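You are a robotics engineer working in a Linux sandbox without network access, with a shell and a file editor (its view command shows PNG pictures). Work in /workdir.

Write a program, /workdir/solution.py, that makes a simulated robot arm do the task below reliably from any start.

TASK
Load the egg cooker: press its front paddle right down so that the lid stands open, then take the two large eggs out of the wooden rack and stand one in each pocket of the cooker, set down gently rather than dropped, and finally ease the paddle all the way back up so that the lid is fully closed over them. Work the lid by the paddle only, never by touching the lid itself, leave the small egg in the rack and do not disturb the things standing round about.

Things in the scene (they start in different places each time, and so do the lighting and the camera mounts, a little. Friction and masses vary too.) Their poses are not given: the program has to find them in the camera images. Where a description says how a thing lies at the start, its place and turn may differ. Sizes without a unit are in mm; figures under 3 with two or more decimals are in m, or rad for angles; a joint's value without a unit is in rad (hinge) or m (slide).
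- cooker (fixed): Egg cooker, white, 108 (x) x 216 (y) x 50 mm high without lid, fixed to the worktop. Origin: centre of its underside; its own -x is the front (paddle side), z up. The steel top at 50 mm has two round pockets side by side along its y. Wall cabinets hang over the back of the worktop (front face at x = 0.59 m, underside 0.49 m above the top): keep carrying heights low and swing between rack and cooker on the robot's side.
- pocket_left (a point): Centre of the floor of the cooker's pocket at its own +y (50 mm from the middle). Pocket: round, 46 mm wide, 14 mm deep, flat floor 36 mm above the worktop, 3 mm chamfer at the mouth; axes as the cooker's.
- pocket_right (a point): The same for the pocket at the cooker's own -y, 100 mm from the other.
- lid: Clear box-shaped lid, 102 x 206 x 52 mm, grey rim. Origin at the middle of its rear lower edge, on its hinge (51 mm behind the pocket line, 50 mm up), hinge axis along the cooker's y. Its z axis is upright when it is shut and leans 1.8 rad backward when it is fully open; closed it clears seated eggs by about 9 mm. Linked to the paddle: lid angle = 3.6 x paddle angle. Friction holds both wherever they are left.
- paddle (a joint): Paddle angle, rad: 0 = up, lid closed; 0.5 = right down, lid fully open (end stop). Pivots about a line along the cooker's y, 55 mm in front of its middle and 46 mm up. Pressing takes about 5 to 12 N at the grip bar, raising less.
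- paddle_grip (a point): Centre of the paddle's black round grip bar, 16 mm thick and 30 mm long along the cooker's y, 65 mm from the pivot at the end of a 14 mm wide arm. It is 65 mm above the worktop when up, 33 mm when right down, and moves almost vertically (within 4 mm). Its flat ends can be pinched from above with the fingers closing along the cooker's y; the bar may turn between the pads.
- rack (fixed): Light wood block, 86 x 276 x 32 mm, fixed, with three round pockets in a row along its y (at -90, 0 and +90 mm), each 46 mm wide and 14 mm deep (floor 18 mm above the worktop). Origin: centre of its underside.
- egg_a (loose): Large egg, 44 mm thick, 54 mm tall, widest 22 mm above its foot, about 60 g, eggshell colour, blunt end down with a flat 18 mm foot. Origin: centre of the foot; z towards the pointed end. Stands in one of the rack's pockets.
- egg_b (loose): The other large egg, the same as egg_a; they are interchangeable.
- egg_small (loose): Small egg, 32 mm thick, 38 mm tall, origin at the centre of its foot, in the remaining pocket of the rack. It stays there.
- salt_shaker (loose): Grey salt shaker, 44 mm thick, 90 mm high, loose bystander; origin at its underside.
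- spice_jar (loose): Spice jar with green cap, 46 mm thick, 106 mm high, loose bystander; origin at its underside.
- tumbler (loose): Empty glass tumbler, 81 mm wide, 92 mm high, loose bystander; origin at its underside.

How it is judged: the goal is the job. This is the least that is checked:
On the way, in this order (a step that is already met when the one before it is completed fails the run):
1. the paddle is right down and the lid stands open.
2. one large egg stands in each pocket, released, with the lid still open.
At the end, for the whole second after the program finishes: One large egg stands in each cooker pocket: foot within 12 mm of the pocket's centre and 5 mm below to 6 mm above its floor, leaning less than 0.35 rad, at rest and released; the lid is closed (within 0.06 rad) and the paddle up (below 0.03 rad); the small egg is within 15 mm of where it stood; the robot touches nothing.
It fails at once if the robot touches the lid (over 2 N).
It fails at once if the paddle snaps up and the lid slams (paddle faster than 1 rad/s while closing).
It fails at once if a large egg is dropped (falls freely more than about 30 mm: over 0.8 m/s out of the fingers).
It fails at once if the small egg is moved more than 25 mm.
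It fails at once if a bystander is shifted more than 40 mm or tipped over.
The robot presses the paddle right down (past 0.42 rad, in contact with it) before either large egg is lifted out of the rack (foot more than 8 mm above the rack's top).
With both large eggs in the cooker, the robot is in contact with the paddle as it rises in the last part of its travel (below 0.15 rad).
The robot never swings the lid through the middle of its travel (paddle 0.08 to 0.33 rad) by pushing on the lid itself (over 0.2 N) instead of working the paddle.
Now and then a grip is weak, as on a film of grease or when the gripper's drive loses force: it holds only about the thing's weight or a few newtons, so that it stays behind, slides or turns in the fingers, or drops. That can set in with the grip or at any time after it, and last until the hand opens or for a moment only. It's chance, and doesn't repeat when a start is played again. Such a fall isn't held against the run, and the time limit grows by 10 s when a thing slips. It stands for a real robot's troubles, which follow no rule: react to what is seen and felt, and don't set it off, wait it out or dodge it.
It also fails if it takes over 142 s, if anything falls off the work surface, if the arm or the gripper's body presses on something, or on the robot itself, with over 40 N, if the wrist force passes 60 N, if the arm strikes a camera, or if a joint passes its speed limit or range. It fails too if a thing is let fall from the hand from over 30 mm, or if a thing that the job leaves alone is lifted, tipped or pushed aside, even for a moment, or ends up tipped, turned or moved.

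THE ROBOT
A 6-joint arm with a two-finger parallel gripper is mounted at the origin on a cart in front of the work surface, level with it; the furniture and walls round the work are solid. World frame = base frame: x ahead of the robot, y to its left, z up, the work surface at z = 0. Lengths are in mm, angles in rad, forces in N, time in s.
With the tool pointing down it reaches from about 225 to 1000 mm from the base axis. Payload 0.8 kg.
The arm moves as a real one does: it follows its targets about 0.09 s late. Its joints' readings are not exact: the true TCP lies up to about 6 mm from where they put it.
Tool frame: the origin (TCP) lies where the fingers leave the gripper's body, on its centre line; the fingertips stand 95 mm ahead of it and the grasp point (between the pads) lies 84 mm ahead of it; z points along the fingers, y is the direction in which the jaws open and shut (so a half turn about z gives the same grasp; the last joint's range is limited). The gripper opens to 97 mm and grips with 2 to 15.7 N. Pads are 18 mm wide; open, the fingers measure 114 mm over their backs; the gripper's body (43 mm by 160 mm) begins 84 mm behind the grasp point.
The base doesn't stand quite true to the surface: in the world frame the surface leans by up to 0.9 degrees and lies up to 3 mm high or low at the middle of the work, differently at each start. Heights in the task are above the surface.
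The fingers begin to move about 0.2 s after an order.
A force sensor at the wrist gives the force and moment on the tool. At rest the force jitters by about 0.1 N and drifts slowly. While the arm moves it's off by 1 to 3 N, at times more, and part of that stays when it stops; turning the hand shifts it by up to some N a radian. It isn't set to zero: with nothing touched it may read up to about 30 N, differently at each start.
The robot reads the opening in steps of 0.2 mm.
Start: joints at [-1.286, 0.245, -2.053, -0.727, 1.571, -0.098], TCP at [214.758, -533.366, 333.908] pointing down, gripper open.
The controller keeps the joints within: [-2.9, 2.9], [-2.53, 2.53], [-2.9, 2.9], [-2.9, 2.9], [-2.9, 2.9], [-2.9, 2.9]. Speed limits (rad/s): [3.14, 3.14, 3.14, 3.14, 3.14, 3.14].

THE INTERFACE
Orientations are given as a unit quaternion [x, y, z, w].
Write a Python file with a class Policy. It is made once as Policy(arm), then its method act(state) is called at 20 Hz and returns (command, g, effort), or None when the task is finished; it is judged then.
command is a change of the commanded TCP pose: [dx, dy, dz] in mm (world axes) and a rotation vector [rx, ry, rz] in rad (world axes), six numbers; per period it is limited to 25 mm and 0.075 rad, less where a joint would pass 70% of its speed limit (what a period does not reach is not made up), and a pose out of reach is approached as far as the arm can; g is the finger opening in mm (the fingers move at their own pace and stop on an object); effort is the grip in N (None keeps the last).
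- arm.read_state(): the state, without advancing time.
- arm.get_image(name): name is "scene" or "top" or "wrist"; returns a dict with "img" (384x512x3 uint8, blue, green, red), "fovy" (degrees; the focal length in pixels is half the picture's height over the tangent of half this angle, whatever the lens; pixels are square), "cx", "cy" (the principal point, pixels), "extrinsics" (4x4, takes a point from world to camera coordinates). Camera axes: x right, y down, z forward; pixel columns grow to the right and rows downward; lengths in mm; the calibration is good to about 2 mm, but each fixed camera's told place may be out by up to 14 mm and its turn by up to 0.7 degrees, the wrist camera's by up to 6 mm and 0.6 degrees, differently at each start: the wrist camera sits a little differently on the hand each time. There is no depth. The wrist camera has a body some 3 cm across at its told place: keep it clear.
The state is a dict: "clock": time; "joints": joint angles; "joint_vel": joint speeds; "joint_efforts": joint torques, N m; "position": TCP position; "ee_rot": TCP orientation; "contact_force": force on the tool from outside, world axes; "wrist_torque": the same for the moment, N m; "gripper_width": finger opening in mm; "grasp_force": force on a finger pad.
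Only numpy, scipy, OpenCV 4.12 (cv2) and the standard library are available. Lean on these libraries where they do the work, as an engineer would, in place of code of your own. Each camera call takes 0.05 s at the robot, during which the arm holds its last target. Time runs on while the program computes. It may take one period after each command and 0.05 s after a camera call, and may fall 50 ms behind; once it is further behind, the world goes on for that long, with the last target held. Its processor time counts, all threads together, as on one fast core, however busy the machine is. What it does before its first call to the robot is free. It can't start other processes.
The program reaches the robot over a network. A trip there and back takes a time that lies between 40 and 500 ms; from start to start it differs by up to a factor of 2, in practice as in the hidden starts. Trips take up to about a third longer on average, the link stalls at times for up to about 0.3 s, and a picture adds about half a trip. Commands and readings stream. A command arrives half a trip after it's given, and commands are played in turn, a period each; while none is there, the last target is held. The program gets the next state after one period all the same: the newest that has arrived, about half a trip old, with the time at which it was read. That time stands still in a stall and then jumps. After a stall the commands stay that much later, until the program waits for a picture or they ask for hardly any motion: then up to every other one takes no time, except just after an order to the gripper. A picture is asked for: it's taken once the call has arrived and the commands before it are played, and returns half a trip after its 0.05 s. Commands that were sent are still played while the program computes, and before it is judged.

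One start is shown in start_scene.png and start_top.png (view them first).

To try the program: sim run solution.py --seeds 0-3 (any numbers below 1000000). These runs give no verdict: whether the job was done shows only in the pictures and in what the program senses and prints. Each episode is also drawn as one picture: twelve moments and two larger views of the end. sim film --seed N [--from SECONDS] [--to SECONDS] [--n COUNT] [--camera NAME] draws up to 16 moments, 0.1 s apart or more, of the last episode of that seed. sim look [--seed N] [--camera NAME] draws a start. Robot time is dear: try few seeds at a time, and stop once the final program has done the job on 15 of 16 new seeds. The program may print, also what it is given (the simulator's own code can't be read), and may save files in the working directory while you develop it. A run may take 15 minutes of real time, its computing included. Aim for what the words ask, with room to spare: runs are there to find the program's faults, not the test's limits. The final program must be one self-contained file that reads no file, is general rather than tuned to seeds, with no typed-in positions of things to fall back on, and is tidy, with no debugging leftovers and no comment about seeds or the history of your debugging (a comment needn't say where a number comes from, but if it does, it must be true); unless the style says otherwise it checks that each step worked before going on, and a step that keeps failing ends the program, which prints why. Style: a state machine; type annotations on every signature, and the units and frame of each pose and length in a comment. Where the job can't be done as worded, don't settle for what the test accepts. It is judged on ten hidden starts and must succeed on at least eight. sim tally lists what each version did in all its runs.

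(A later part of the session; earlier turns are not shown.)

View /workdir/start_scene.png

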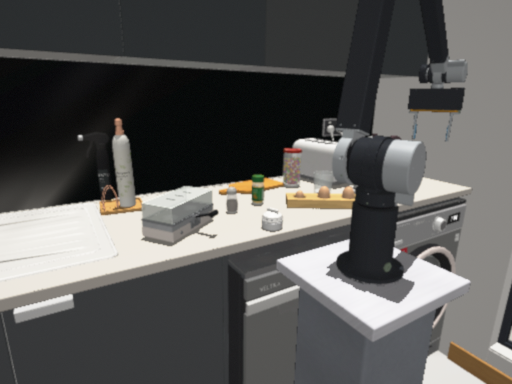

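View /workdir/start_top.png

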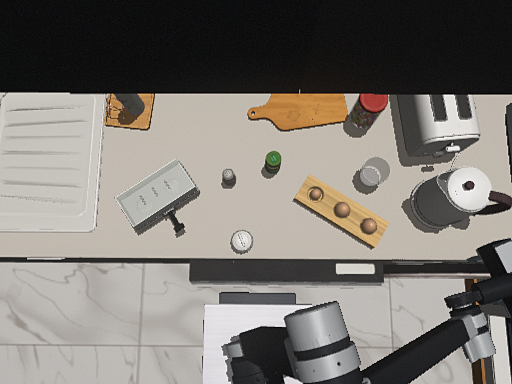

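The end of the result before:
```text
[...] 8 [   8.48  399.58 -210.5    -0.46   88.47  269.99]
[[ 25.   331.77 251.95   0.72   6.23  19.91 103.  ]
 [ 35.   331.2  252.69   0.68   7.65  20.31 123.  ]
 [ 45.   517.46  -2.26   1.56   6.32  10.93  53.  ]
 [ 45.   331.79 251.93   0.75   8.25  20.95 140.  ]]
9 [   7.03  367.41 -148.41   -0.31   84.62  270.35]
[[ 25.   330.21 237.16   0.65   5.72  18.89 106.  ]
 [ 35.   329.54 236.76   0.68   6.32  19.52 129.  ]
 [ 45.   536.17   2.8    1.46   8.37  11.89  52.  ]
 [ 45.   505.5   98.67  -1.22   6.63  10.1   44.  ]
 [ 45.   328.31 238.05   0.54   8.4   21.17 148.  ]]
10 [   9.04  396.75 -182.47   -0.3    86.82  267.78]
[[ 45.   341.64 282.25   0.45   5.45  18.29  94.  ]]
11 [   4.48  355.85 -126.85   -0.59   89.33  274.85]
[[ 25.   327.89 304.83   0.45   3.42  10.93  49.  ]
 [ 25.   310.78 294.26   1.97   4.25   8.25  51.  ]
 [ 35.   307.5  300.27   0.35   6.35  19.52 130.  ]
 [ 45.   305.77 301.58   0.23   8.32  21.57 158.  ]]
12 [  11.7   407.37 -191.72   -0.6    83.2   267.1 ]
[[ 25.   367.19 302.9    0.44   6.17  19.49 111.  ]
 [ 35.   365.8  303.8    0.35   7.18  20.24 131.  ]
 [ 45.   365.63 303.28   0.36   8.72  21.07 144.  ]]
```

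```bash
cd /workdir; mkdir -p data; sed '/^if __name__/,$d' dev/coarse.py > dev/base.py; cat >> dev/base.py <<'E'
import pickle,time
np.set_printoptions(precision=2,suppress=True,linewidth=200)
DOWN=np.diag([1.,-1,-1])
class Base:
    def __init__(s,arm):
        s.arm=arm; s.g=97; s.eff=10; s.gen=s.main(); s.log=[]; s.pics={}; s.cmd=None
    def act(s,st):
        s.st=st
        if s.cmd is None: s.cmd=st['position'].copy(); s.rot=R.from_quat(st['ee_rot'])
        s.log.append((dict(st),s.cmd.copy(),s.g))
        try: c=next(s.gen)
        except StopIteration:
            pickle.dump((s.pics,s.log),open(f'data/{s.name}_{s.pics["top"][0]["fovy"]:.3f}.pkl','wb')); print(f'{s.pics["top"][0]["fovy"]:.3f}'); return None
        return c,s.g,s.eff
    def wait(s,t):
        for _ in range(int(t*20)): yield np.zeros(6)
    def move(s,p,yaw,v=200):
        d=np.array(p)-s.cmd; r1=R.from_matrix(rz(yaw)@DOWN); w=(r1*s.rot.inv()).as_rotvec()
        n=int(max(np.linalg.norm(d)/v,np.linalg.norm(w)/0.7,0.5)*20)
        u=np.linspace(0,1,n+1); u=3*u*u-2*u**3
        for k in np.diff(u):
            s.cmd=s.cmd+d*k; yield np.r_[d*k,w*k]
        s.rot=r1
    def pic(s,k,cam='wrist'):
        d=s.arm.get_image(cam); st=s.arm.read_state(); s.pics[k]=(d,st)
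        if cam=='wrist':
            T=np.eye(4);T[:3,:3]=R.from_quat(st['ee_rot']).as_matrix();T[:3,3]=st['position']
            print(k,st['clock'],st['position']-s.cmd,np.degrees((R.from_quat(st['ee_rot'])*s.rot.inv()).as_rotvec()),(np.linalg.inv(T)@np.linalg.inv(d['extrinsics']))[:3,3],st['contact_force'],st['gripper_width'])
        return View(d)
E
cat dev/base.py - > dev/p1.py <<'E'
class Policy(Base):
    name='p1'
    def main(s):
        v=s.pic('top','top'); _,x,y,a,_,_=find_rack(v)
        _,px,py,pa,*_=min(find_paddle(v),key=lambda o:abs(o[4]-6.8)+abs(o[5]-20))
        rack=np.array([x,y,0]); pad=np.array([px,py,0])
        yield from s.move(rack+rz(a)@[-30,0,300],a); yield from s.wait(.4); s.pic('r0')
        yield from s.move(rack+rz(a)@[-35,0,230],a); yield from s.wait(.4); s.pic('r1')
        yield from s.move(rack+rz(a)@[0,90,190],a); yield from s.wait(.4); s.pic('r2')
        yield from s.move(rack+rz(a)@[-30,90,260],a)
        yield from s.move(pad+rz(pa)@[40,0,300],pa); yield from s.wait(.4); s.pic('c0')
        yield from s.move(pad+rz(pa)@[10,0,240],pa); yield from s.wait(.4); s.pic('c1')
        s.g=55
        yield from s.move(pad+rz(pa)@[-5,0,195],pa); yield from s.wait(.8); s.pic('c2'); s.pic('scene','scene');s.pic('top2','top')
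E
sim run dev/p1.py --seeds 1-2; sim run dev/p1.py --seeds 6-7;  ls data pics
```

```text
seed 1: ran (15.93 s)
  peaks (forces smoothed over 0.04 s; joint_speed as a share of its limit): {'wrist_N': 1.27, 'joint_speed': 0.24}
  printed:
    r0 3.225 [0.05 0.13 1.36] [-0.12 -0.15  0.05] [ 72.68 -23.03 -59.  ] [ 1.6  -3.19 -2.16] 96.57000000000001
    r1 4.7167 [ 0.29 -0.38  0.11] [-0.01 -0.04 -0.01] [ 72.91 -23.44 -58.09] [ 1.13 -3.22 -2.07] 96.57000000000001
    r2 6.2833 [-0.12 -0.32  0.85] [-0.03 -0.12 -0.01] [ 72.41 -22.23 -58.98] [ 1.01 -3.18 -2.07] 96.57000000000001
    c0 9.7417 [-0.15 -0.14  0.74] [ 0.04 -0.1   0.04] [ 72.65 -23.03 -58.05] [ 0.71 -1.6  -1.51] 96.57000000000001
    c1 11.3167 [ 0.24 -0.23  0.04] [ 0.03 -0.01  0.  ] [ 73.44 -23.26 -58.54] [ 0.84 -1.51 -1.82] 96.57000000000001
    c2 13.25 [-0.13 -0.49  0.65] [ 0.05 -0.07 -0.01] [ 72.89 -22.97 -58.14] [ 0.61 -1.71 -1.67] 54.945
    45.577
seed 2: ran (16.72 s)
  peaks (forces smoothed over 0.04 s; joint_speed as a share of its limit): {'wrist_N': 1.23, 'joint_speed': 0.24}
  printed:
    r0 3.875 [0.08 0.   0.74] [-0.07 -0.09  0.04] [ 72.64 -22.95 -58.09] [-0.03 -1.38 -6.13] 96.57000000000001
    r1 5.4083 [ 0.29 -0.46 -0.2 ] [-0.03  0.01 -0.01] [ 73.7  -22.43 -58.64] [-0.33 -1.07 -6.2 ] 96.57000000000001
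    r2 7.0333 [0.04 0.36 1.09] [-0.08 -0.12  0.07] [ 72.43 -22.79 -58.46] [-0.17 -1.23 -6.39] 96.57000000000001
    c0 10.35 [-0.15 -0.19  0.73] [ 0.01 -0.12  0.03] [ 72.67 -22.93 -58.05] [-0.54 -1.01 -6.69] 96.57000000000001
    c1 11.925 [ 0.35 -0.17  0.22] [ 0.   -0.06  0.02] [ 73.62 -22.75 -58.72] [-0.21 -1.02 -6.12] 96.57000000000001
    c2 13.9417 [-0.21 -0.43  0.6 ] [ 0.04 -0.08  0.  ] [ 72.89 -22.97 -58.11] [-0.33 -0.94 -6.43] 54.945
    45.577
seed 1 drawn, picture: /workdir/pics/film_3_1.png
seed 2 drawn, picture: /workdir/pics/film_3_2.png
2 run
seed 6: ran (15.4 s)
  peaks (forces smoothed over 0.04 s; joint_speed as a share of its limit): {'wrist_N': 1.21, 'joint_speed': 0.22}
  printed:
    r0 3.6167 [-0.06  0.03  0.74] [-0.04 -0.1   0.04] [ 72.46 -22.96 -58.08] [-3.2   5.8   0.65] 96.57000000000001
    r1 5.0333 [ 0.28 -0.64 -0.25] [-0.02  0.   -0.03] [ 73.4  -23.02 -58.58] [-3.51  5.95  0.78] 96.57000000000001
    r2 6.4583 [0.08 0.79 1.12] [-0.07 -0.13  0.11] [ 72.44 -22.85 -57.7 ] [-3.37  5.99  0.58] 96.57000000000001
    c0 9.6833 [-0.1  -0.2   0.73] [ 0.02 -0.12  0.02] [ 72.7  -22.97 -58.06] [-4.19  4.73  0.75] 96.57000000000001
    c1 11.0917 [-0.24  0.65  0.22] [ 0.03 -0.05  0.11] [ 73.42 -22.93 -58.58] [-4.53  5.16  0.83] 96.57000000000001
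    c2 12.95 [-0.18 -0.49  0.48] [ 0.04 -0.06 -0.01] [ 72.89 -22.97 -58.12] [-4.27  4.89  0.72] 54.945
    45.577
seed 7: ran (17.29 s)
  peaks (forces smoothed over 0.04 s; joint_speed as a share of its limit): {'wrist_N': 1.25, 'joint_speed': 0.25}
  printed:
    r0 3.7333 [-0.29  0.17  0.35] [-0.03 -0.05  0.04] [ 72.81 -23.   -58.43] [ 0.55 -3.92  0.34] 96.57000000000001
    r1 5.375 [ 0.22 -0.29 -0.35] [ 0.01  0.03 -0.01] [ 73.44 -23.73 -58.57] [ 0.43 -3.94  0.59] 96.57000000000001
    r2 6.95 [-0.2  -0.44  0.93] [-0.01 -0.12 -0.03] [ 72.32 -22.03 -59.1 ] [ 0.56 -3.73  0.57] 96.57000000000001
    c0 10.475 [-0.14 -0.1   0.74] [ 0.04 -0.11  0.03] [ 72.56 -22.92 -58.03] [ 0.03 -3.78  0.27] 96.57000000000001
    c1 12.2167 [ 0.19 -0.21  0.11] [-0.   -0.04  0.01] [ 73.4  -22.82 -58.51] [ 0.43 -4.04  0.45] 96.57000000000001
    c2 14.225 [-0.18 -0.43  0.63] [ 0.03 -0.09  0.  ] [ 72.89 -22.97 -58.16] [-0.03 -3.88  0.38] 54.945
    45.577
seed 6 drawn, picture: /workdir/pics/film_5_6.png
seed 7 drawn, picture: /workdir/pics/film_5_7.png
2 run
data:
p1_45.577.pkl

pics:
film_3_1.png
film_3_2.png
film_5_6.png
film_5_7.png
look_1.png
look_10.png
look_11.png
look_12.png
look_13.png
look_2.png
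look_3.png
look_4.png
look_5.png
look_6.png
look_7.png
look_8.png
look_9.png
```

```bash
cd /workdir; sed -i 's/s.pics\["top"\]\[0\]\["fovy"\]:.3f/s.pics["top"][0]["extrinsics"][1,3]:.1f/g' dev/base.py; cat > dev/show.py <<'E'
import cv2,pickle,numpy as np,sys
p,l=pickle.load(open(sys.argv[1],'rb'))
ks=sys.argv[2:] or list(p)
ims=[cv2.putText(cv2.resize(p[k][0]['img'],None,fx=1.5,fy=1.5,interpolation=cv2.INTER_CUBIC),k,(5,20),0,.7,(0,0,255),2) for k in ks]
if len(ims)%2: ims.append(ims[0]*0)
cv2.imwrite('dev/m.png',np.vstack([np.hstack(ims[i:i+2]) for i in range(0,len(ims),2)]))
E
python3 dev/show.py data/p1_45.577.pkl r0 r1 r2 c0 c1 c2 scene top2
```

View /workdir/dev/m.png

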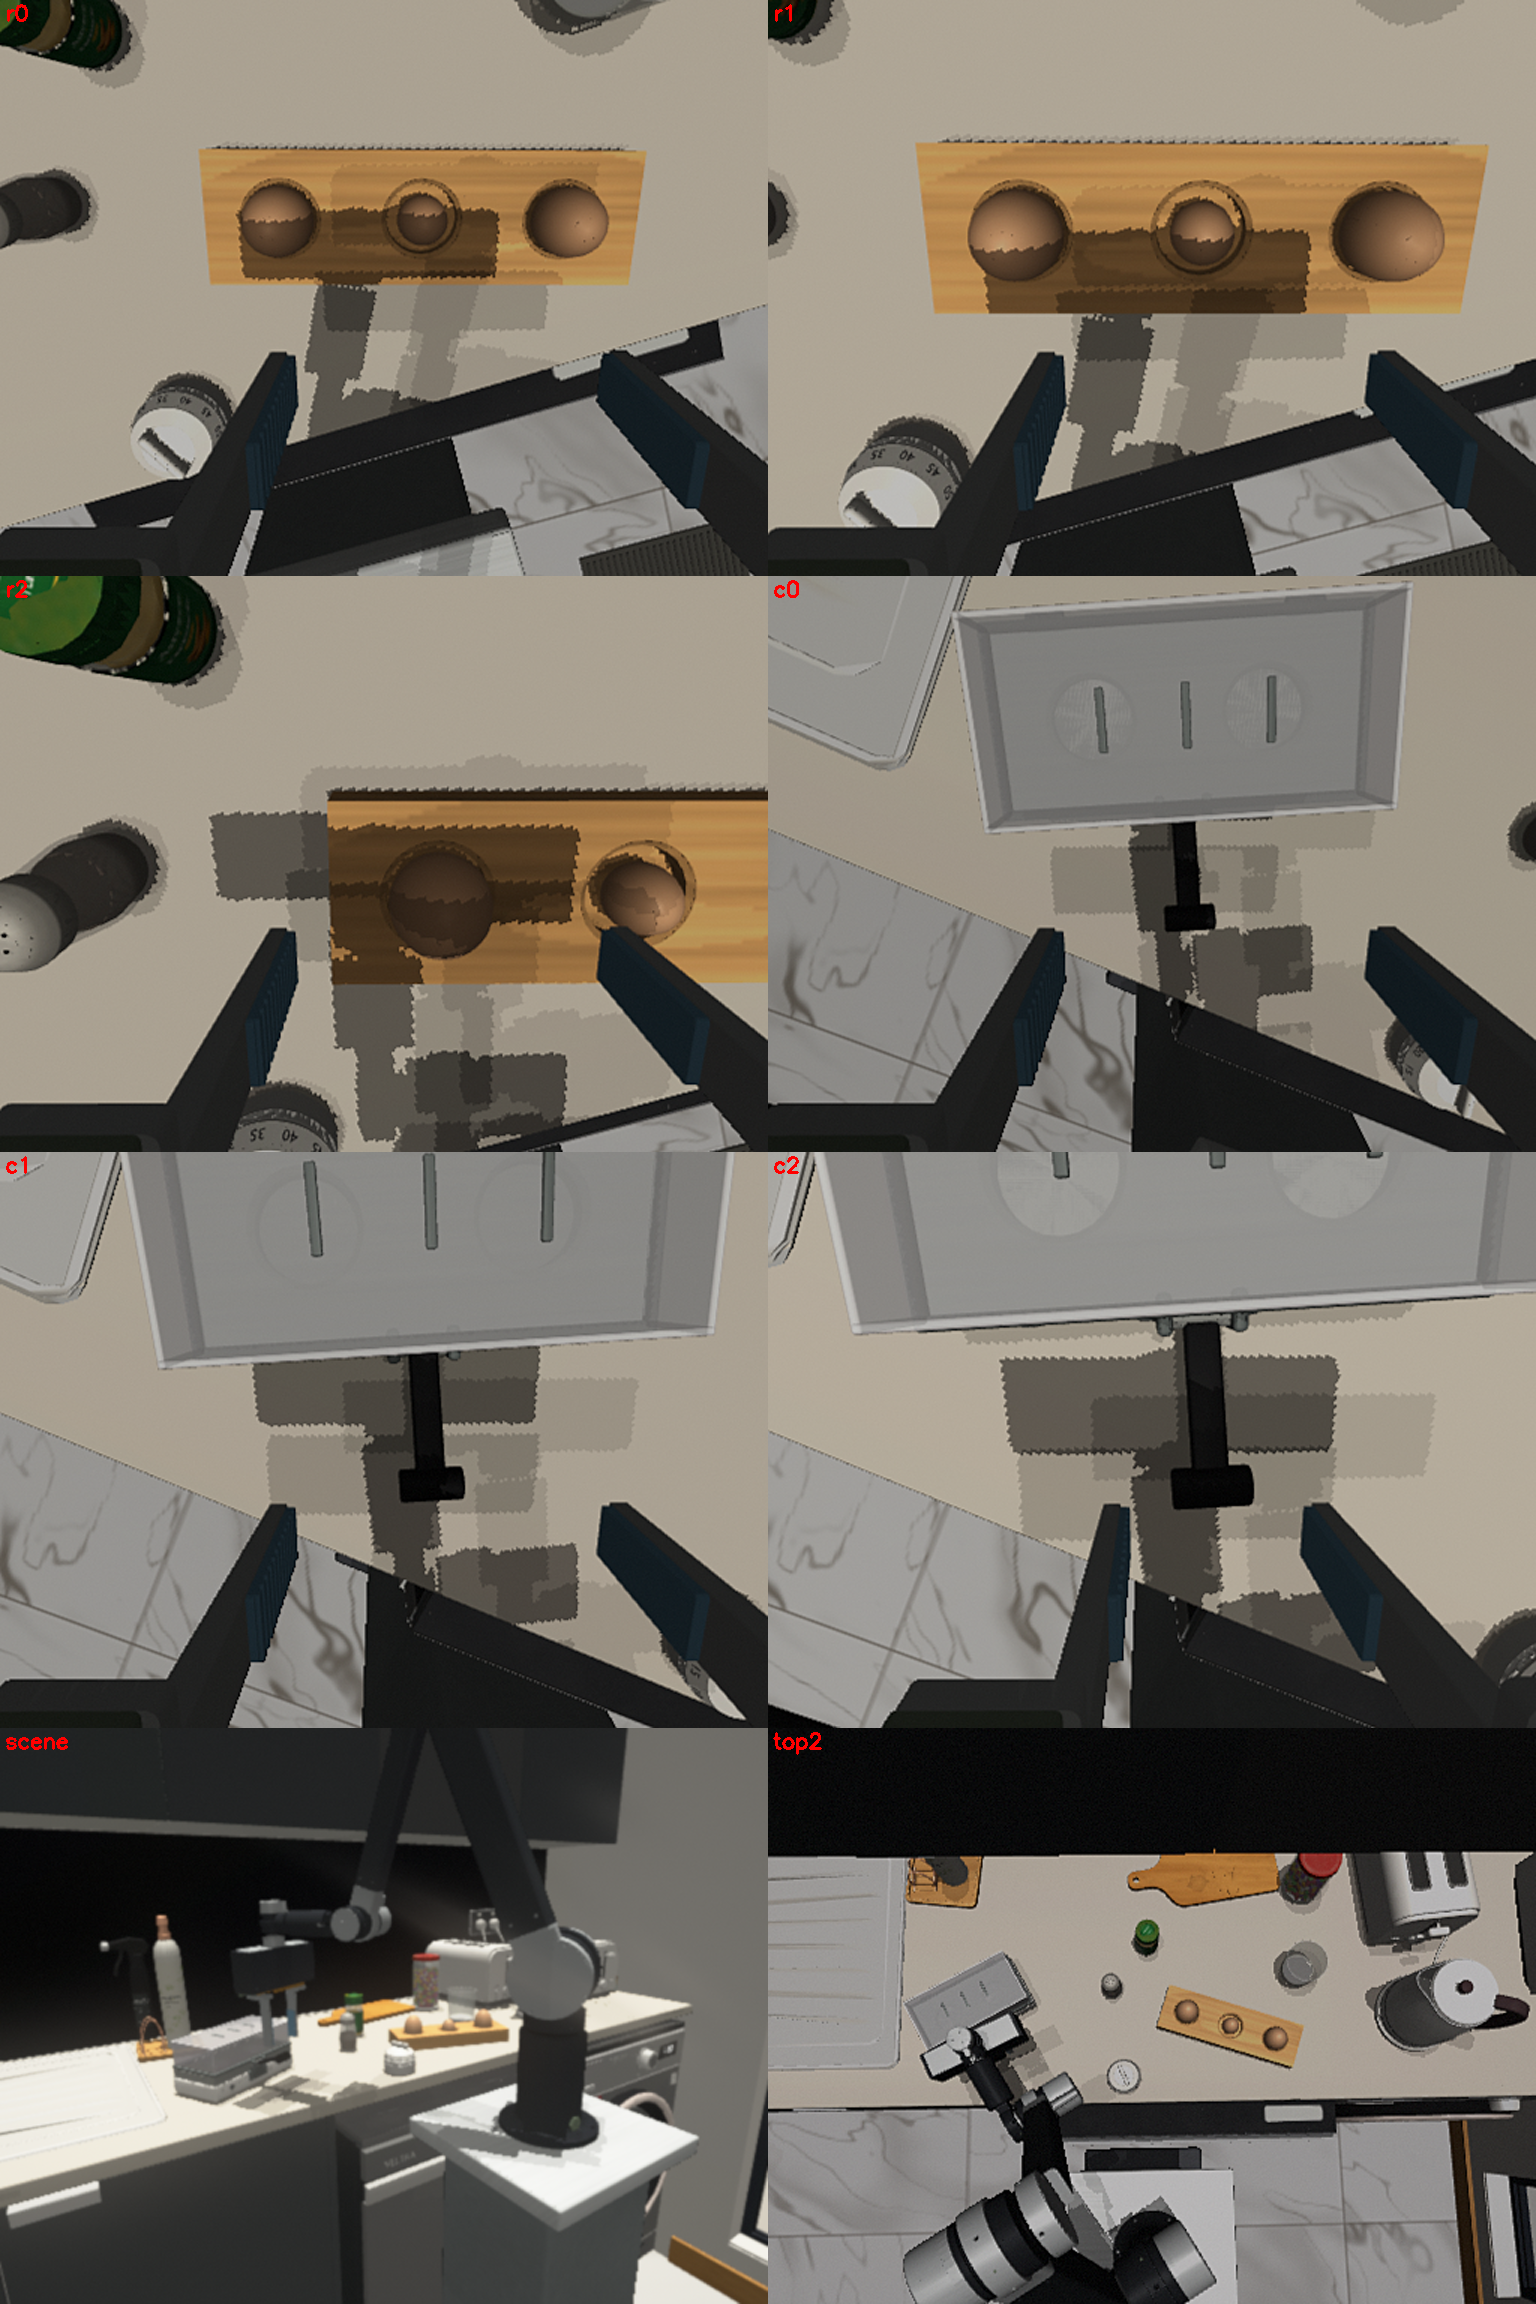

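```bash
cd /workdir; cat > dev/fit.py <<'E'
from scipy.optimize import least_squares
from scipy.ndimage import map_coordinates, gaussian_filter1d
import itertools
def box(x,y,z): return np.array(list(itertools.product(x,y,z)),float)
def place(pose,P):
    c,s=np.cos(pose[3]),np.sin(pose[3])
    return np.asarray(P,float)@np.array([[c,s,0],[-s,c,0],[0,0,1]])+pose[:3]
def outline(uv,step=3.):
    h=cv2.convexHull(uv.astype(np.float32),returnPoints=False)[:,0]; h2=np.roll(h,-1)
    d=uv[h2]-uv[h]; L=np.linalg.norm(d,axis=1); c=np.r_[0,np.cumsum(L)]
    s=np.arange(step/2,c[-1],step); k=np.searchsorted(c,s)-1; t=(s-c[k])/L[k]
    W=np.zeros((len(s),len(uv))); W[np.arange(len(s)),h[k]]=1-t; W[np.arange(len(s)),h2[k]]=t
    n=np.c_[d[k,1],-d[k,0]]/L[k,None]
    return W,n
def fit(feat,bodies,proj,x0,sig,reaches,minstep,dbg=None):
    x=np.array(x0,float)
    for reach in reaches:
        Ps,Ns=[],[]
        for b in bodies:
            W,n=outline(proj(x,b)); Ps.append(W@b); Ns.append(n)
        P=np.vstack(Ps); n=np.vstack(Ns); uv=proj(x,P)
        o=np.arange(-reach-2,reach+2.01,.25); q=uv[:,None]+n[:,None]*o[:,None]
        prof=map_coordinates(feat,[q[...,1],q[...,0]],order=1,mode='nearest')
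        g=(-gaussian_filter1d(prof,2.5,axis=1,order=1)*4)[:,8:-8]; k=g.argmax(1)
        ok=(g.max(1)>minstep)&(k>0)&(k<g.shape[1]-1); tg=uv+n*o[8:-8][k,None]
        f=lambda y:np.r_[((proj(y,P[ok])-tg[ok])*n[ok]).sum(1),(y-x0)/sig]
        r=least_squares(f,x,loss='cauchy',f_scale=max(.5,reach/5),x_scale=sig,max_nfev=15); x=r.x
    res=r.fun[:ok.sum()]; q=(abs(res)<1).sum()/len(P)
    if dbg is not None:
        for p in proj(x,P): cv2.circle(dbg,tuple(((p+.5)*3).astype(int)),1,(0,255,0),-1)
        for p in tg[ok]: cv2.circle(dbg,tuple(((p+.5)*3).astype(int)),1,(0,0,255),-1)
    return x,q
def chroma(img):
    f=img.astype(np.float32); return (f[...,2]-f[...,0])/(f[...,2]+f[...,0]+10)
a_=np.linspace(0,2*np.pi,24,endpoint=False)
BAR=np.array([[8*np.cos(a),y,8*np.sin(a)] for a in a_ for y in(-15,15)])
RACK=box((-43,43),(-138,138),(0,32)); LID=box((-51,51),(-103,103),(50,102))
E
cat dev/base.py dev/fit.py > dev/lib.py; cat > dev/t1.py <<'E'
from lib import *
import sys
p,l=pickle.load(open(sys.argv[1],'rb'))
v=View(p['top'][0]); _,x,y,a,_,_=find_rack(v)
_,px,py,pa,*_=min(find_paddle(v),key=lambda o:abs(o[4]-6.8)+abs(o[5]-20))
M=np.eye(4); d,st=p['c2']; T=np.eye(4);T[:3,:3]=R.from_quat(st['ee_rot']).as_matrix();T[:3,3]=st['position']
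M=d['extrinsics']@T; out=[]
print(x,y,a,px,py,pa)
for k in ['r0','r1','r2','c0','c1','c2']:
    v=View(p[k][0]); dbg=cv2.resize(v.img,None,fx=3,fy=3,interpolation=cv2.INTER_CUBIC); pr=lambda x,P:v.project(place(x,P))
    t=time.time()
    if k[0]=='r': print(k,fit(chroma(v.img),[RACK],pr,[x,y,0,a],np.array([50,50,10,.5]),[25,8,3,2],.02,dbg))
    else:
        c=place(np.array([px,py,0,pa]),[117,0,0]); g=v.img[...,0].astype(np.float32)
        X,q=fit(-chroma(v.img),[LID],pr,[*c,pa],np.array([50,50,10,.5]),[25,8,3,2],.005,dbg); print(k,X,q,place(X,[-117.2,0,65]))
        print(' bar',fit(-np.minimum(v.img.max(2),45).astype(np.float32),[BAR],pr,[*place(X,[-117.2,0,65]),X[3]],np.array([50,50,.01,.001]),[8,3,2],2,dbg))
    w=p[k][1]['gripper_width']/2; h=View({**p[k][0],'extrinsics':M})
    def pp(x,P):
        P=P.copy(); P[:,1]=np.sign(P[:,1])*(w+(abs(P[:,1])-w)*x[6]/3); P[:,2]=95-(95-P[:,2])*x[7]/45
        return h.project(R.from_rotvec(x[3:6]/57.3).apply(P-[0,0,84])+[0,0,84]+x[:3])
    print('  pads',fit(np.clip(-chroma(v.img),0,.2),[box((-9,9),(s*w,s*(w+3)),(50,95)) for s in(-1,1)],pp,[0,0,0,0,0,0,3,45],np.array([10,10,10,.3,.3,.3,5,20]),[15,6,3,2],.02,dbg),time.time()-t)
    out.append(dbg)
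cv2.imwrite('dev/m.png',np.vstack([out[1],out[3]]))
E
python3 dev/t1.py data/p1_45.577.pkl
```

View /workdir/dev/m.png

```text
428.90386962890625 -160.15086364746094 -0.30961924149066666 369.4191872839117 284.5451281382138 0.4354663785304609
r0 (array([ 422.25, -160.93,   -0.56,   -0.31]), np.float64(1.0))
  pads (array([-0.08, -1.81, -3.27, -0.22, -0.04, -0.83,  2.24, 51.84]), np.float64(0.9080459770114943)) 0.06137275695800781
r1 (array([ 422.66, -160.61,   -0.11,   -0.31]), np.float64(1.0))
  pads (array([-0.14, -1.78, -3.8 , -0.34, -0.39, -0.62,  2.26, 51.26]), np.float64(0.9075144508670521)) 0.06590390205383301
r2 (array([ 422.46, -161.62,   -0.12,   -0.31]), np.float64(0.7988826815642458))
  pads (array([ 0.01, -1.78, -3.67, -0.4 , -0.11, -0.7 ,  2.22, 51.42]), np.float64(0.9137931034482759)) 0.08070111274719238
c0 [469.49 337.1    4.7    0.5 ] 0.9830508474576272 [366.39 281.36  69.7 ]
 bar (array([366.39, 281.43,  69.7 ,   0.5 ]), np.float64(0.8235294117647058))
  pads (array([-0.09, -1.75, -3.66, -0.36, -0.06, -0.68,  2.31, 51.27]), np.float64(0.9137931034482759)) 0.09183859825134277
c1 [469.5 337.5   4.8   0.5] 0.5169082125603864 [366.46 281.65  69.8 ]
 bar (array([366.46, 281.63,  69.8 ,   0.5 ]), np.float64(0.7441860465116279))
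  pads (array([-0.05, -1.77, -3.7 , -0.41, -0.09, -0.73,  2.24, 51.38]), np.float64(0.9137931034482759)) 0.08980393409729004
c2 [467.55 339.92   0.2    0.5 ] 0.3154121863799283 [364.51 284.07  65.2 ]
 bar (array([364.89, 280.57,  65.2 ,   0.5 ]), np.float64(0.8867924528301887))
  pads (array([-0.31, -1.78, -4.38, -0.19, -0.05, -1.39,  2.5 , 50.65]), np.float64(0.9202453987730062)) 0.11038613319396973
```

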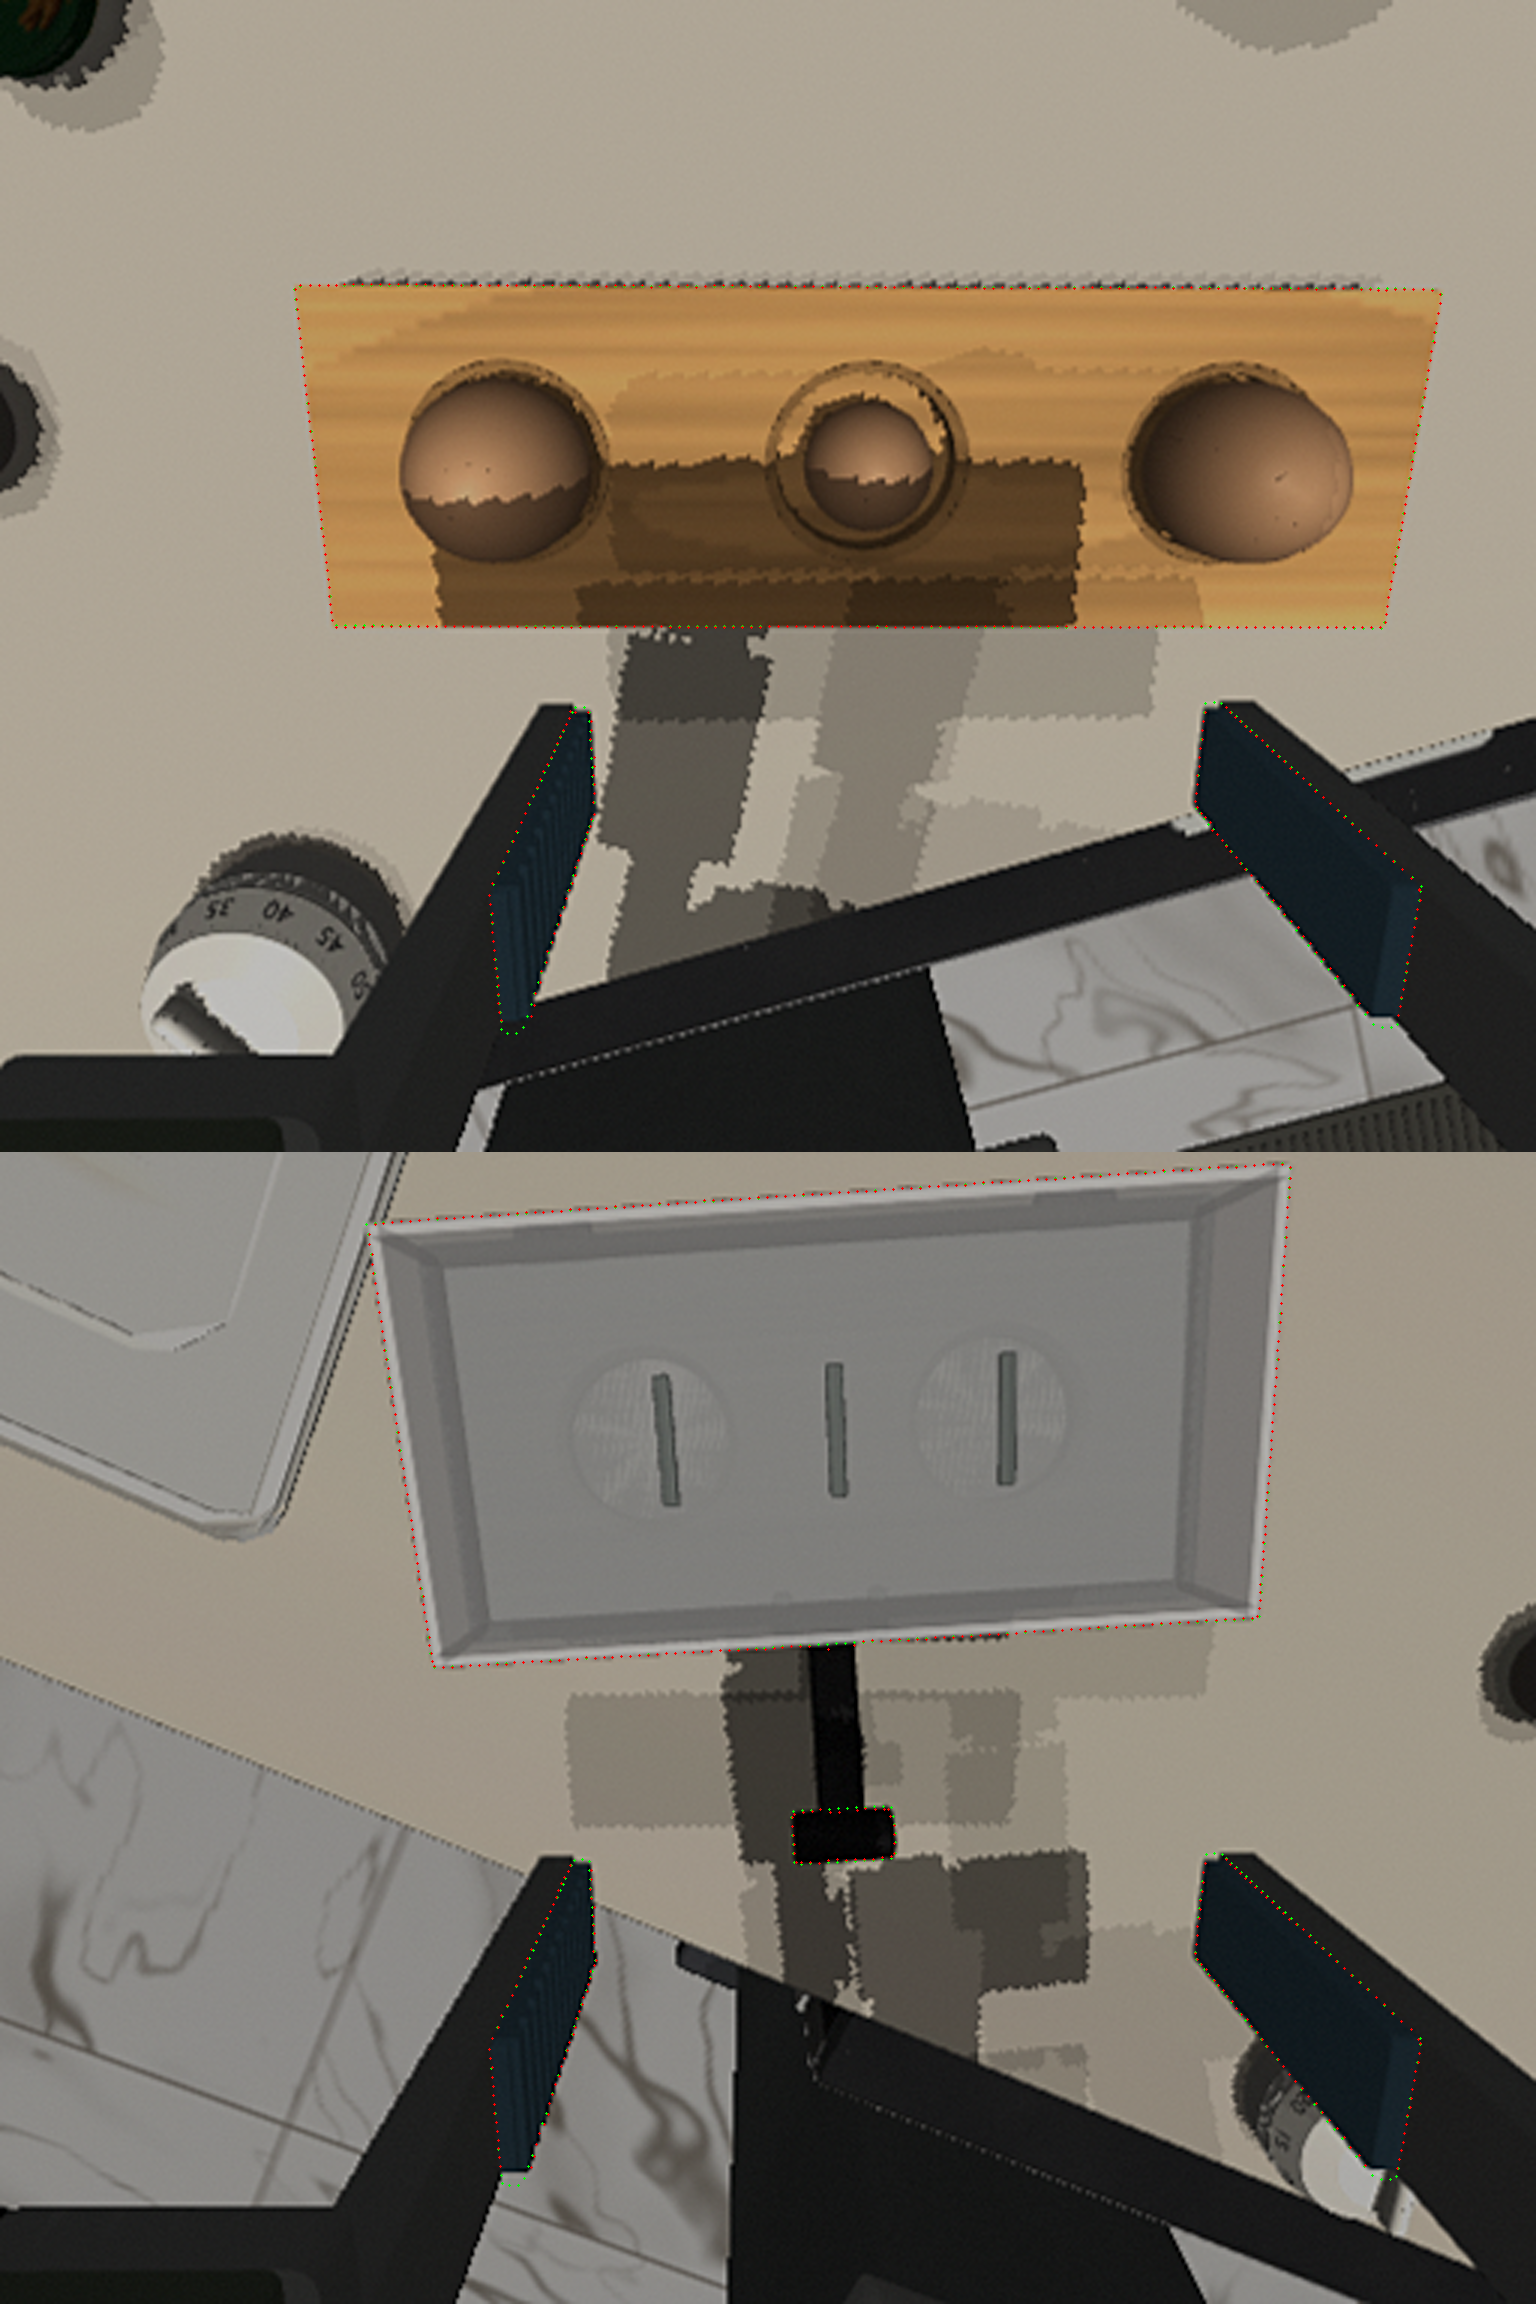

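```bash
cd /workdir; cat dev/lib.py - > dev/p2.py <<'E'
def grip(phi): t=np.arcsin(19/65)-phi; return np.array([-55-65*np.cos(t),0,46+65*np.sin(t)])
def TT(st):
    T=np.eye(4);T[:3,:3]=R.from_quat(st['ee_rot']).as_matrix();T[:3,3]=st['position']; return T
class Policy(Base):
    name='p2'
    def look(s,k):
        d=s.arm.get_image('wrist'); s.pics[k]=(d,s.arm.read_state())
        d['raw']=d['extrinsics']; d['extrinsics']=s.C@d['extrinsics']; return View(d)
    def touch(s,dist,v,lim,tag,z0):
        yield from s.wait(.6); f0=s.st['contact_force'].copy(); tr=[]
        for i in range(int(dist/v*20)):
            s.cmd=s.cmd+[0,0,-v/20]; yield np.array([0,0,-v/20,0,0,0]); tr.append([s.cmd[2]-z0,s.st['position'][2]-z0,*(s.st['contact_force']-f0)])
            if tr[-1][-1]>lim: break
        for i in range(16):
            yield np.zeros(6); tr.append([s.cmd[2]-z0,s.st['position'][2]-z0,*(s.st['contact_force']-f0)])
        print(tag); print(np.array(tr)[::4 if dist>20 else 3][-40 if dist>20 else -12:].T)
    def main(s):
        s.C=np.eye(4); s.look('w0'); M=s.pics['w0'][0]['extrinsics']@TT(s.pics['w0'][1])
        v=s.pic('top','top'); _,x,y,a,_,_=find_rack(v)
        _,px,py,pa,*_=min(find_paddle(v),key=lambda o:abs(o[4]-6.8)+abs(o[5]-20))
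        rack=np.array([x,y,0,a]); ck=np.r_[place(np.array([px,py,0,pa]),[117,0,0]),pa]
        yield from s.move(place(rack,[-45,-15,250]),a); yield from s.wait(.6); v=s.look('r0')
        w=s.st['gripper_width']/2; h=View({**s.pics['r0'][0],'extrinsics':M})
        def D(x):
            A=np.eye(4); A[:3,:3]=R.from_rotvec(x[3:6]/57.3).as_matrix(); A[:3,3]=x[:3]+[0,0,84]-A[:3,2]*84; return A
        X,q=fit(np.clip(-chroma(v.img),0,.2),[box((-8.7,8.7),(k*w,k*(w+2.4)),(44,95)) for k in(-1,1)],lambda x,P:h.project(P@D(x)[:3,:3].T+D(x)[:3,3]),np.zeros(6),np.array([10,10,10,.1,.1,.1]),[15,6,3,2],.02)
        print('pads',X,q); s.C=M@D(X)@np.linalg.inv(M); d=s.pics['r0'][0]; d['extrinsics']=s.C@d['raw']; v=View(d)
        pr=lambda x,P:v.project(place(x,P)); sg=np.array([50,50,10,.5])
        rack,q=fit(chroma(v.img),[RACK],pr,rack,sg,[25,8,3,2],.02); print('rack',rack,q)
        yield from s.move(place(ck,[-70,-20,300]),pa); yield from s.wait(.6); v=s.look('c0')
        ck,q=fit(-chroma(v.img),[LID],pr,ck,sg,[35,25,8,3,2],.005); print('ck',ck,q)
        if q<.7: return
        a=ck[3]; s.g=0
        yield from s.move(place(ck,grip(0)+[0,0,150]),a); yield from s.wait(.6)
        yield from s.move(place(ck,grip(0)+[-1.5,0,95+8+6]),a); yield from s.wait(.3); s.look('c1')
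        yield from s.touch(41,6,16,'press',ck[2]+103)
        yield from s.move(s.cmd+[0,0,90],a); s.g=70
        yield from s.move(place(ck,[-70,-20,260]),a); yield from s.wait(.6); s.look('c2'); s.pic('scene','scene')
        yield from s.move(place(ck,[0,50,200]),a)
        yield from s.move(place(ck,[0,50,145+6]),a)
        yield from s.touch(12,3,1.5,'cooker top',ck[2]+145); s.look('c3')
        yield from s.move(place(ck,[0,50,250]),a); a=rack[3]
        yield from s.move(place(rack,[0,0,250]),a)
        yield from s.move(place(rack,[0,0,127+6]),a)
        yield from s.touch(12,3,1.5,'rack top',rack[2]+127)
        yield from s.move(s.cmd+[0,0,3],a); yield from s.wait(.3); s.look('r1')
        yield from s.move(s.cmd+[0,0,80],a)
        s.pics['poses']=(rack,ck)
E
sim run dev/p2.py --seeds 4; sim run dev/p2.py --seeds 6
```

```text
seed 4: ran (35.69 s)
  peaks (forces smoothed over 0.04 s; joint_speed as a share of its limit): {'wrist_N': 51.96, 'joint_speed': 0.31}
  printed:
    pads [ 1.16 -0.04  2.27  0.02 -0.03 -0.69] 0.93125
    rack [ 425.29 -242.5     1.15   -0.55] 1.0
    ck [472.32 282.77  -2.29   0.43] 0.9230769230769231
    press
    [[ 70.7   69.5   68.3   67.1   65.9   64.7   63.5   62.3   61.1   59.9   58.7   57.5   56.3   55.1   53.9   52.7   51.5   50.3   49.1   47.9   46.7   45.5   44.3   43.1   41.9   40.7   39.5   38.3
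       37.1   35.9   34.7   33.5   33.5   33.5   33.5   33.5 ]
     [ 71.75  71.76  71.76  70.86  70.05  68.76  67.22  65.88  64.43  63.01  61.48  60.42  59.19  58.08  56.92  55.83  54.65  53.48  52.33  51.12  50.12  49.    47.71  46.52  45.39  44.26  43.04  41.96
       40.66  39.54  38.51  37.91  37.43  37.13  37.04  37.04]
     [  0.15   0.07  -0.01   0.25  -4.28  -4.88  -5.43  -5.98  -6.55  -6.96  -7.64  -6.91  -7.05  -5.73  -5.43  -5.39  -5.08  -4.74  -3.09  -4.22  -3.83  -3.11  -2.67  -2.94  -2.78  -2.69  -2.15  -2.02
       -2.22  -2.36  -1.87 -11.22 -20.18 -23.85 -24.44 -24.45]
     [ -0.05   0.09   0.03   0.    -2.03  -2.22  -2.46  -3.28  -3.53  -3.4   -3.7   -3.1   -3.36  -2.84  -2.1   -2.5   -2.57  -2.13  -1.48  -1.97  -1.63  -1.3   -1.24  -1.69  -1.96  -1.47  -1.05  -1.07
       -0.97  -1.12  -1.26  -5.56 -10.08 -11.73 -12.22 -12.33]
     [  0.05  -0.09  -0.03   0.06   8.66   8.71   8.54   8.94   8.37   8.47   7.69   7.01   7.16   6.79   5.45   5.62   5.     4.98   3.9    3.96   4.59   2.99   2.85   2.71   2.84   2.81   2.57   2.67
        2.1    1.77   1.99  17.2   32.27  41.85  44.34  44.23]]
    cooker top
    [[ 4.5   4.05  3.6   3.15  2.7   2.25  1.8   1.65  1.65  1.65  1.65  1.65]
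     [ 7.05  6.9   6.12  5.27  4.96  4.52  4.08  4.03  4.    3.95  3.95  3.94]
     [ 0.43  0.38  0.2   0.58  0.25  0.39 -0.35 -0.7  -2.2  -4.53 -4.98 -4.89]
     [ 0.39 -0.01  0.04 -0.19 -0.07 -0.01 -0.91 -1.43 -2.9  -4.93 -5.22 -5.06]
     [-0.52 -0.2  -0.24 -0.67 -0.41 -0.23  1.29  4.27  7.6  12.98 13.64 13.68]]
    rack top
    [[ 3.15  2.7   2.25  1.8   1.35  0.9   0.45  0.45  0.45  0.45  0.45  0.45]
     [ 6.85  7.08  5.99  4.57  3.62  3.08  2.8   2.73  2.7   2.66  2.66  2.66]
     [ 0.22  0.2  -0.12  0.07  0.13  0.05 -0.6  -2.23 -3.26 -4.81 -4.73 -4.73]
     [ 0.47  0.62  0.63  0.87  0.81  0.69  1.52  3.68  5.01  6.41  6.47  6.41]
     [-0.11 -0.34 -0.21 -0.11  0.02 -0.2   1.99  8.35 11.94 16.16 16.06 16.16]]
    467.5
seed 4 drawn, picture: /workdir/pics/film_6_4.png
1 run
seed 6: ran (35.53 s, 0.05 s of it while the program computed)
  peaks (forces smoothed over 0.04 s; joint_speed as a share of its limit): {'wrist_N': 55.86, 'joint_speed': 0.3}
  printed:
    pads [-0.22  1.7  -6.68 -0.   -0.25 -0.5 ] 0.9382022471910112
    rack [ 482.18 -138.6    -1.01   -0.5 ] 1.0
    ck [505.38 355.5   -0.89   0.53] 0.9423728813559322
    press
    [[ 70.7   69.5   68.3   67.1   65.9   64.7   63.5   62.3   61.1   59.9   58.7   57.5   56.3   55.1   53.9   52.7   51.5   50.3   49.1   47.9   46.7   45.5   44.3   43.1   41.9   40.7   39.5   38.3
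       37.1   35.9   34.7   33.5   32.3   31.1   31.1   31.1   31.1   31.1 ]
     [ 71.63  71.63  71.4   70.38  69.24  68.68  67.08  65.61  64.31  62.57  61.77  60.28  59.1   58.    56.79  55.79  54.67  53.64  52.24  51.07  50.19  48.83  47.69  46.62  45.47  44.73  43.7   42.47
       41.41  40.04  38.87  37.74  36.99  36.6   36.28  35.98  35.76  35.77]
     [ -0.02  -0.04  -0.27  -0.01  -1.64  -4.17  -4.69  -6.05  -6.46  -7.07  -6.87  -7.89  -5.36  -5.96  -6.1   -5.18  -5.02  -5.59  -4.77  -4.13  -4.07  -4.04  -3.    -3.11  -3.09  -3.02  -2.45  -2.62
       -2.34  -2.22  -1.66  -1.88  -6.67 -14.25 -19.66 -23.82 -26.5  -26.47]
     [ -0.02  -0.02   0.05  -0.14  -0.96  -2.85  -3.16  -3.37  -3.88  -4.25  -4.72  -4.71  -3.41  -3.69  -3.51  -3.07  -3.24  -2.95  -2.82  -1.62  -2.13  -2.19  -1.72  -1.71  -1.49  -1.49  -1.38  -1.38
       -1.27  -1.11  -1.28  -0.87  -3.8   -8.02 -11.17 -13.61 -15.44 -15.35]
     [  0.06   0.03   0.18  -0.11   3.8    8.66   9.01   8.82   8.62   8.42   8.47   7.68   5.61   5.75   6.06   4.93   6.05   4.89   4.93   3.76   4.75   3.9    3.36   3.39   2.83   3.29   2.6    2.82
        2.73   2.33   2.     1.84   9.52  20.91  30.2   39.73  46.44  46.47]]
    cooker top
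    [[ 4.05  3.6   3.15  2.7   2.25  1.8   1.5   1.5   1.5   1.5   1.5   1.5 ]
     [ 6.29  6.42  6.53  5.83  4.63  3.87  3.63  3.59  3.57  3.55  3.56  3.57]
     [ 0.01 -0.08  0.21 -0.02  0.07  0.01 -1.74 -2.76 -4.05 -4.29 -4.44 -4.21]
     [ 0.06  0.07 -0.08 -0.21 -0.32 -0.39 -1.93 -3.56 -4.76 -5.35 -5.28 -5.08]
     [-0.42 -0.27 -0.29 -0.16  0.16 -0.12  3.43  7.37  9.77 10.51 10.34 10.45]]
    rack top
    [[ 3.15  2.7   2.25  1.8   1.35  0.9   0.45  0.3   0.3   0.3   0.3   0.3 ]
     [ 6.81  7.02  5.81  4.49  3.62  2.91  2.65  2.49  2.45  2.41  2.41  2.41]
     [ 0.28  0.15  0.07  0.39  0.4   0.18  0.03 -1.91 -3.83 -5.62 -5.84 -5.9 ]
     [-0.24 -0.29 -0.23 -0.21 -0.33 -0.1  -0.05  1.47  2.67  3.99  4.04  4.05]
     [ 0.02 -0.21 -0.43 -0.33  0.02 -0.06 -0.22  5.29  9.6  14.57 15.13 15.14]]
    447.9
seed 6 drawn, picture: /workdir/pics/film_7_6.png
1 run
```

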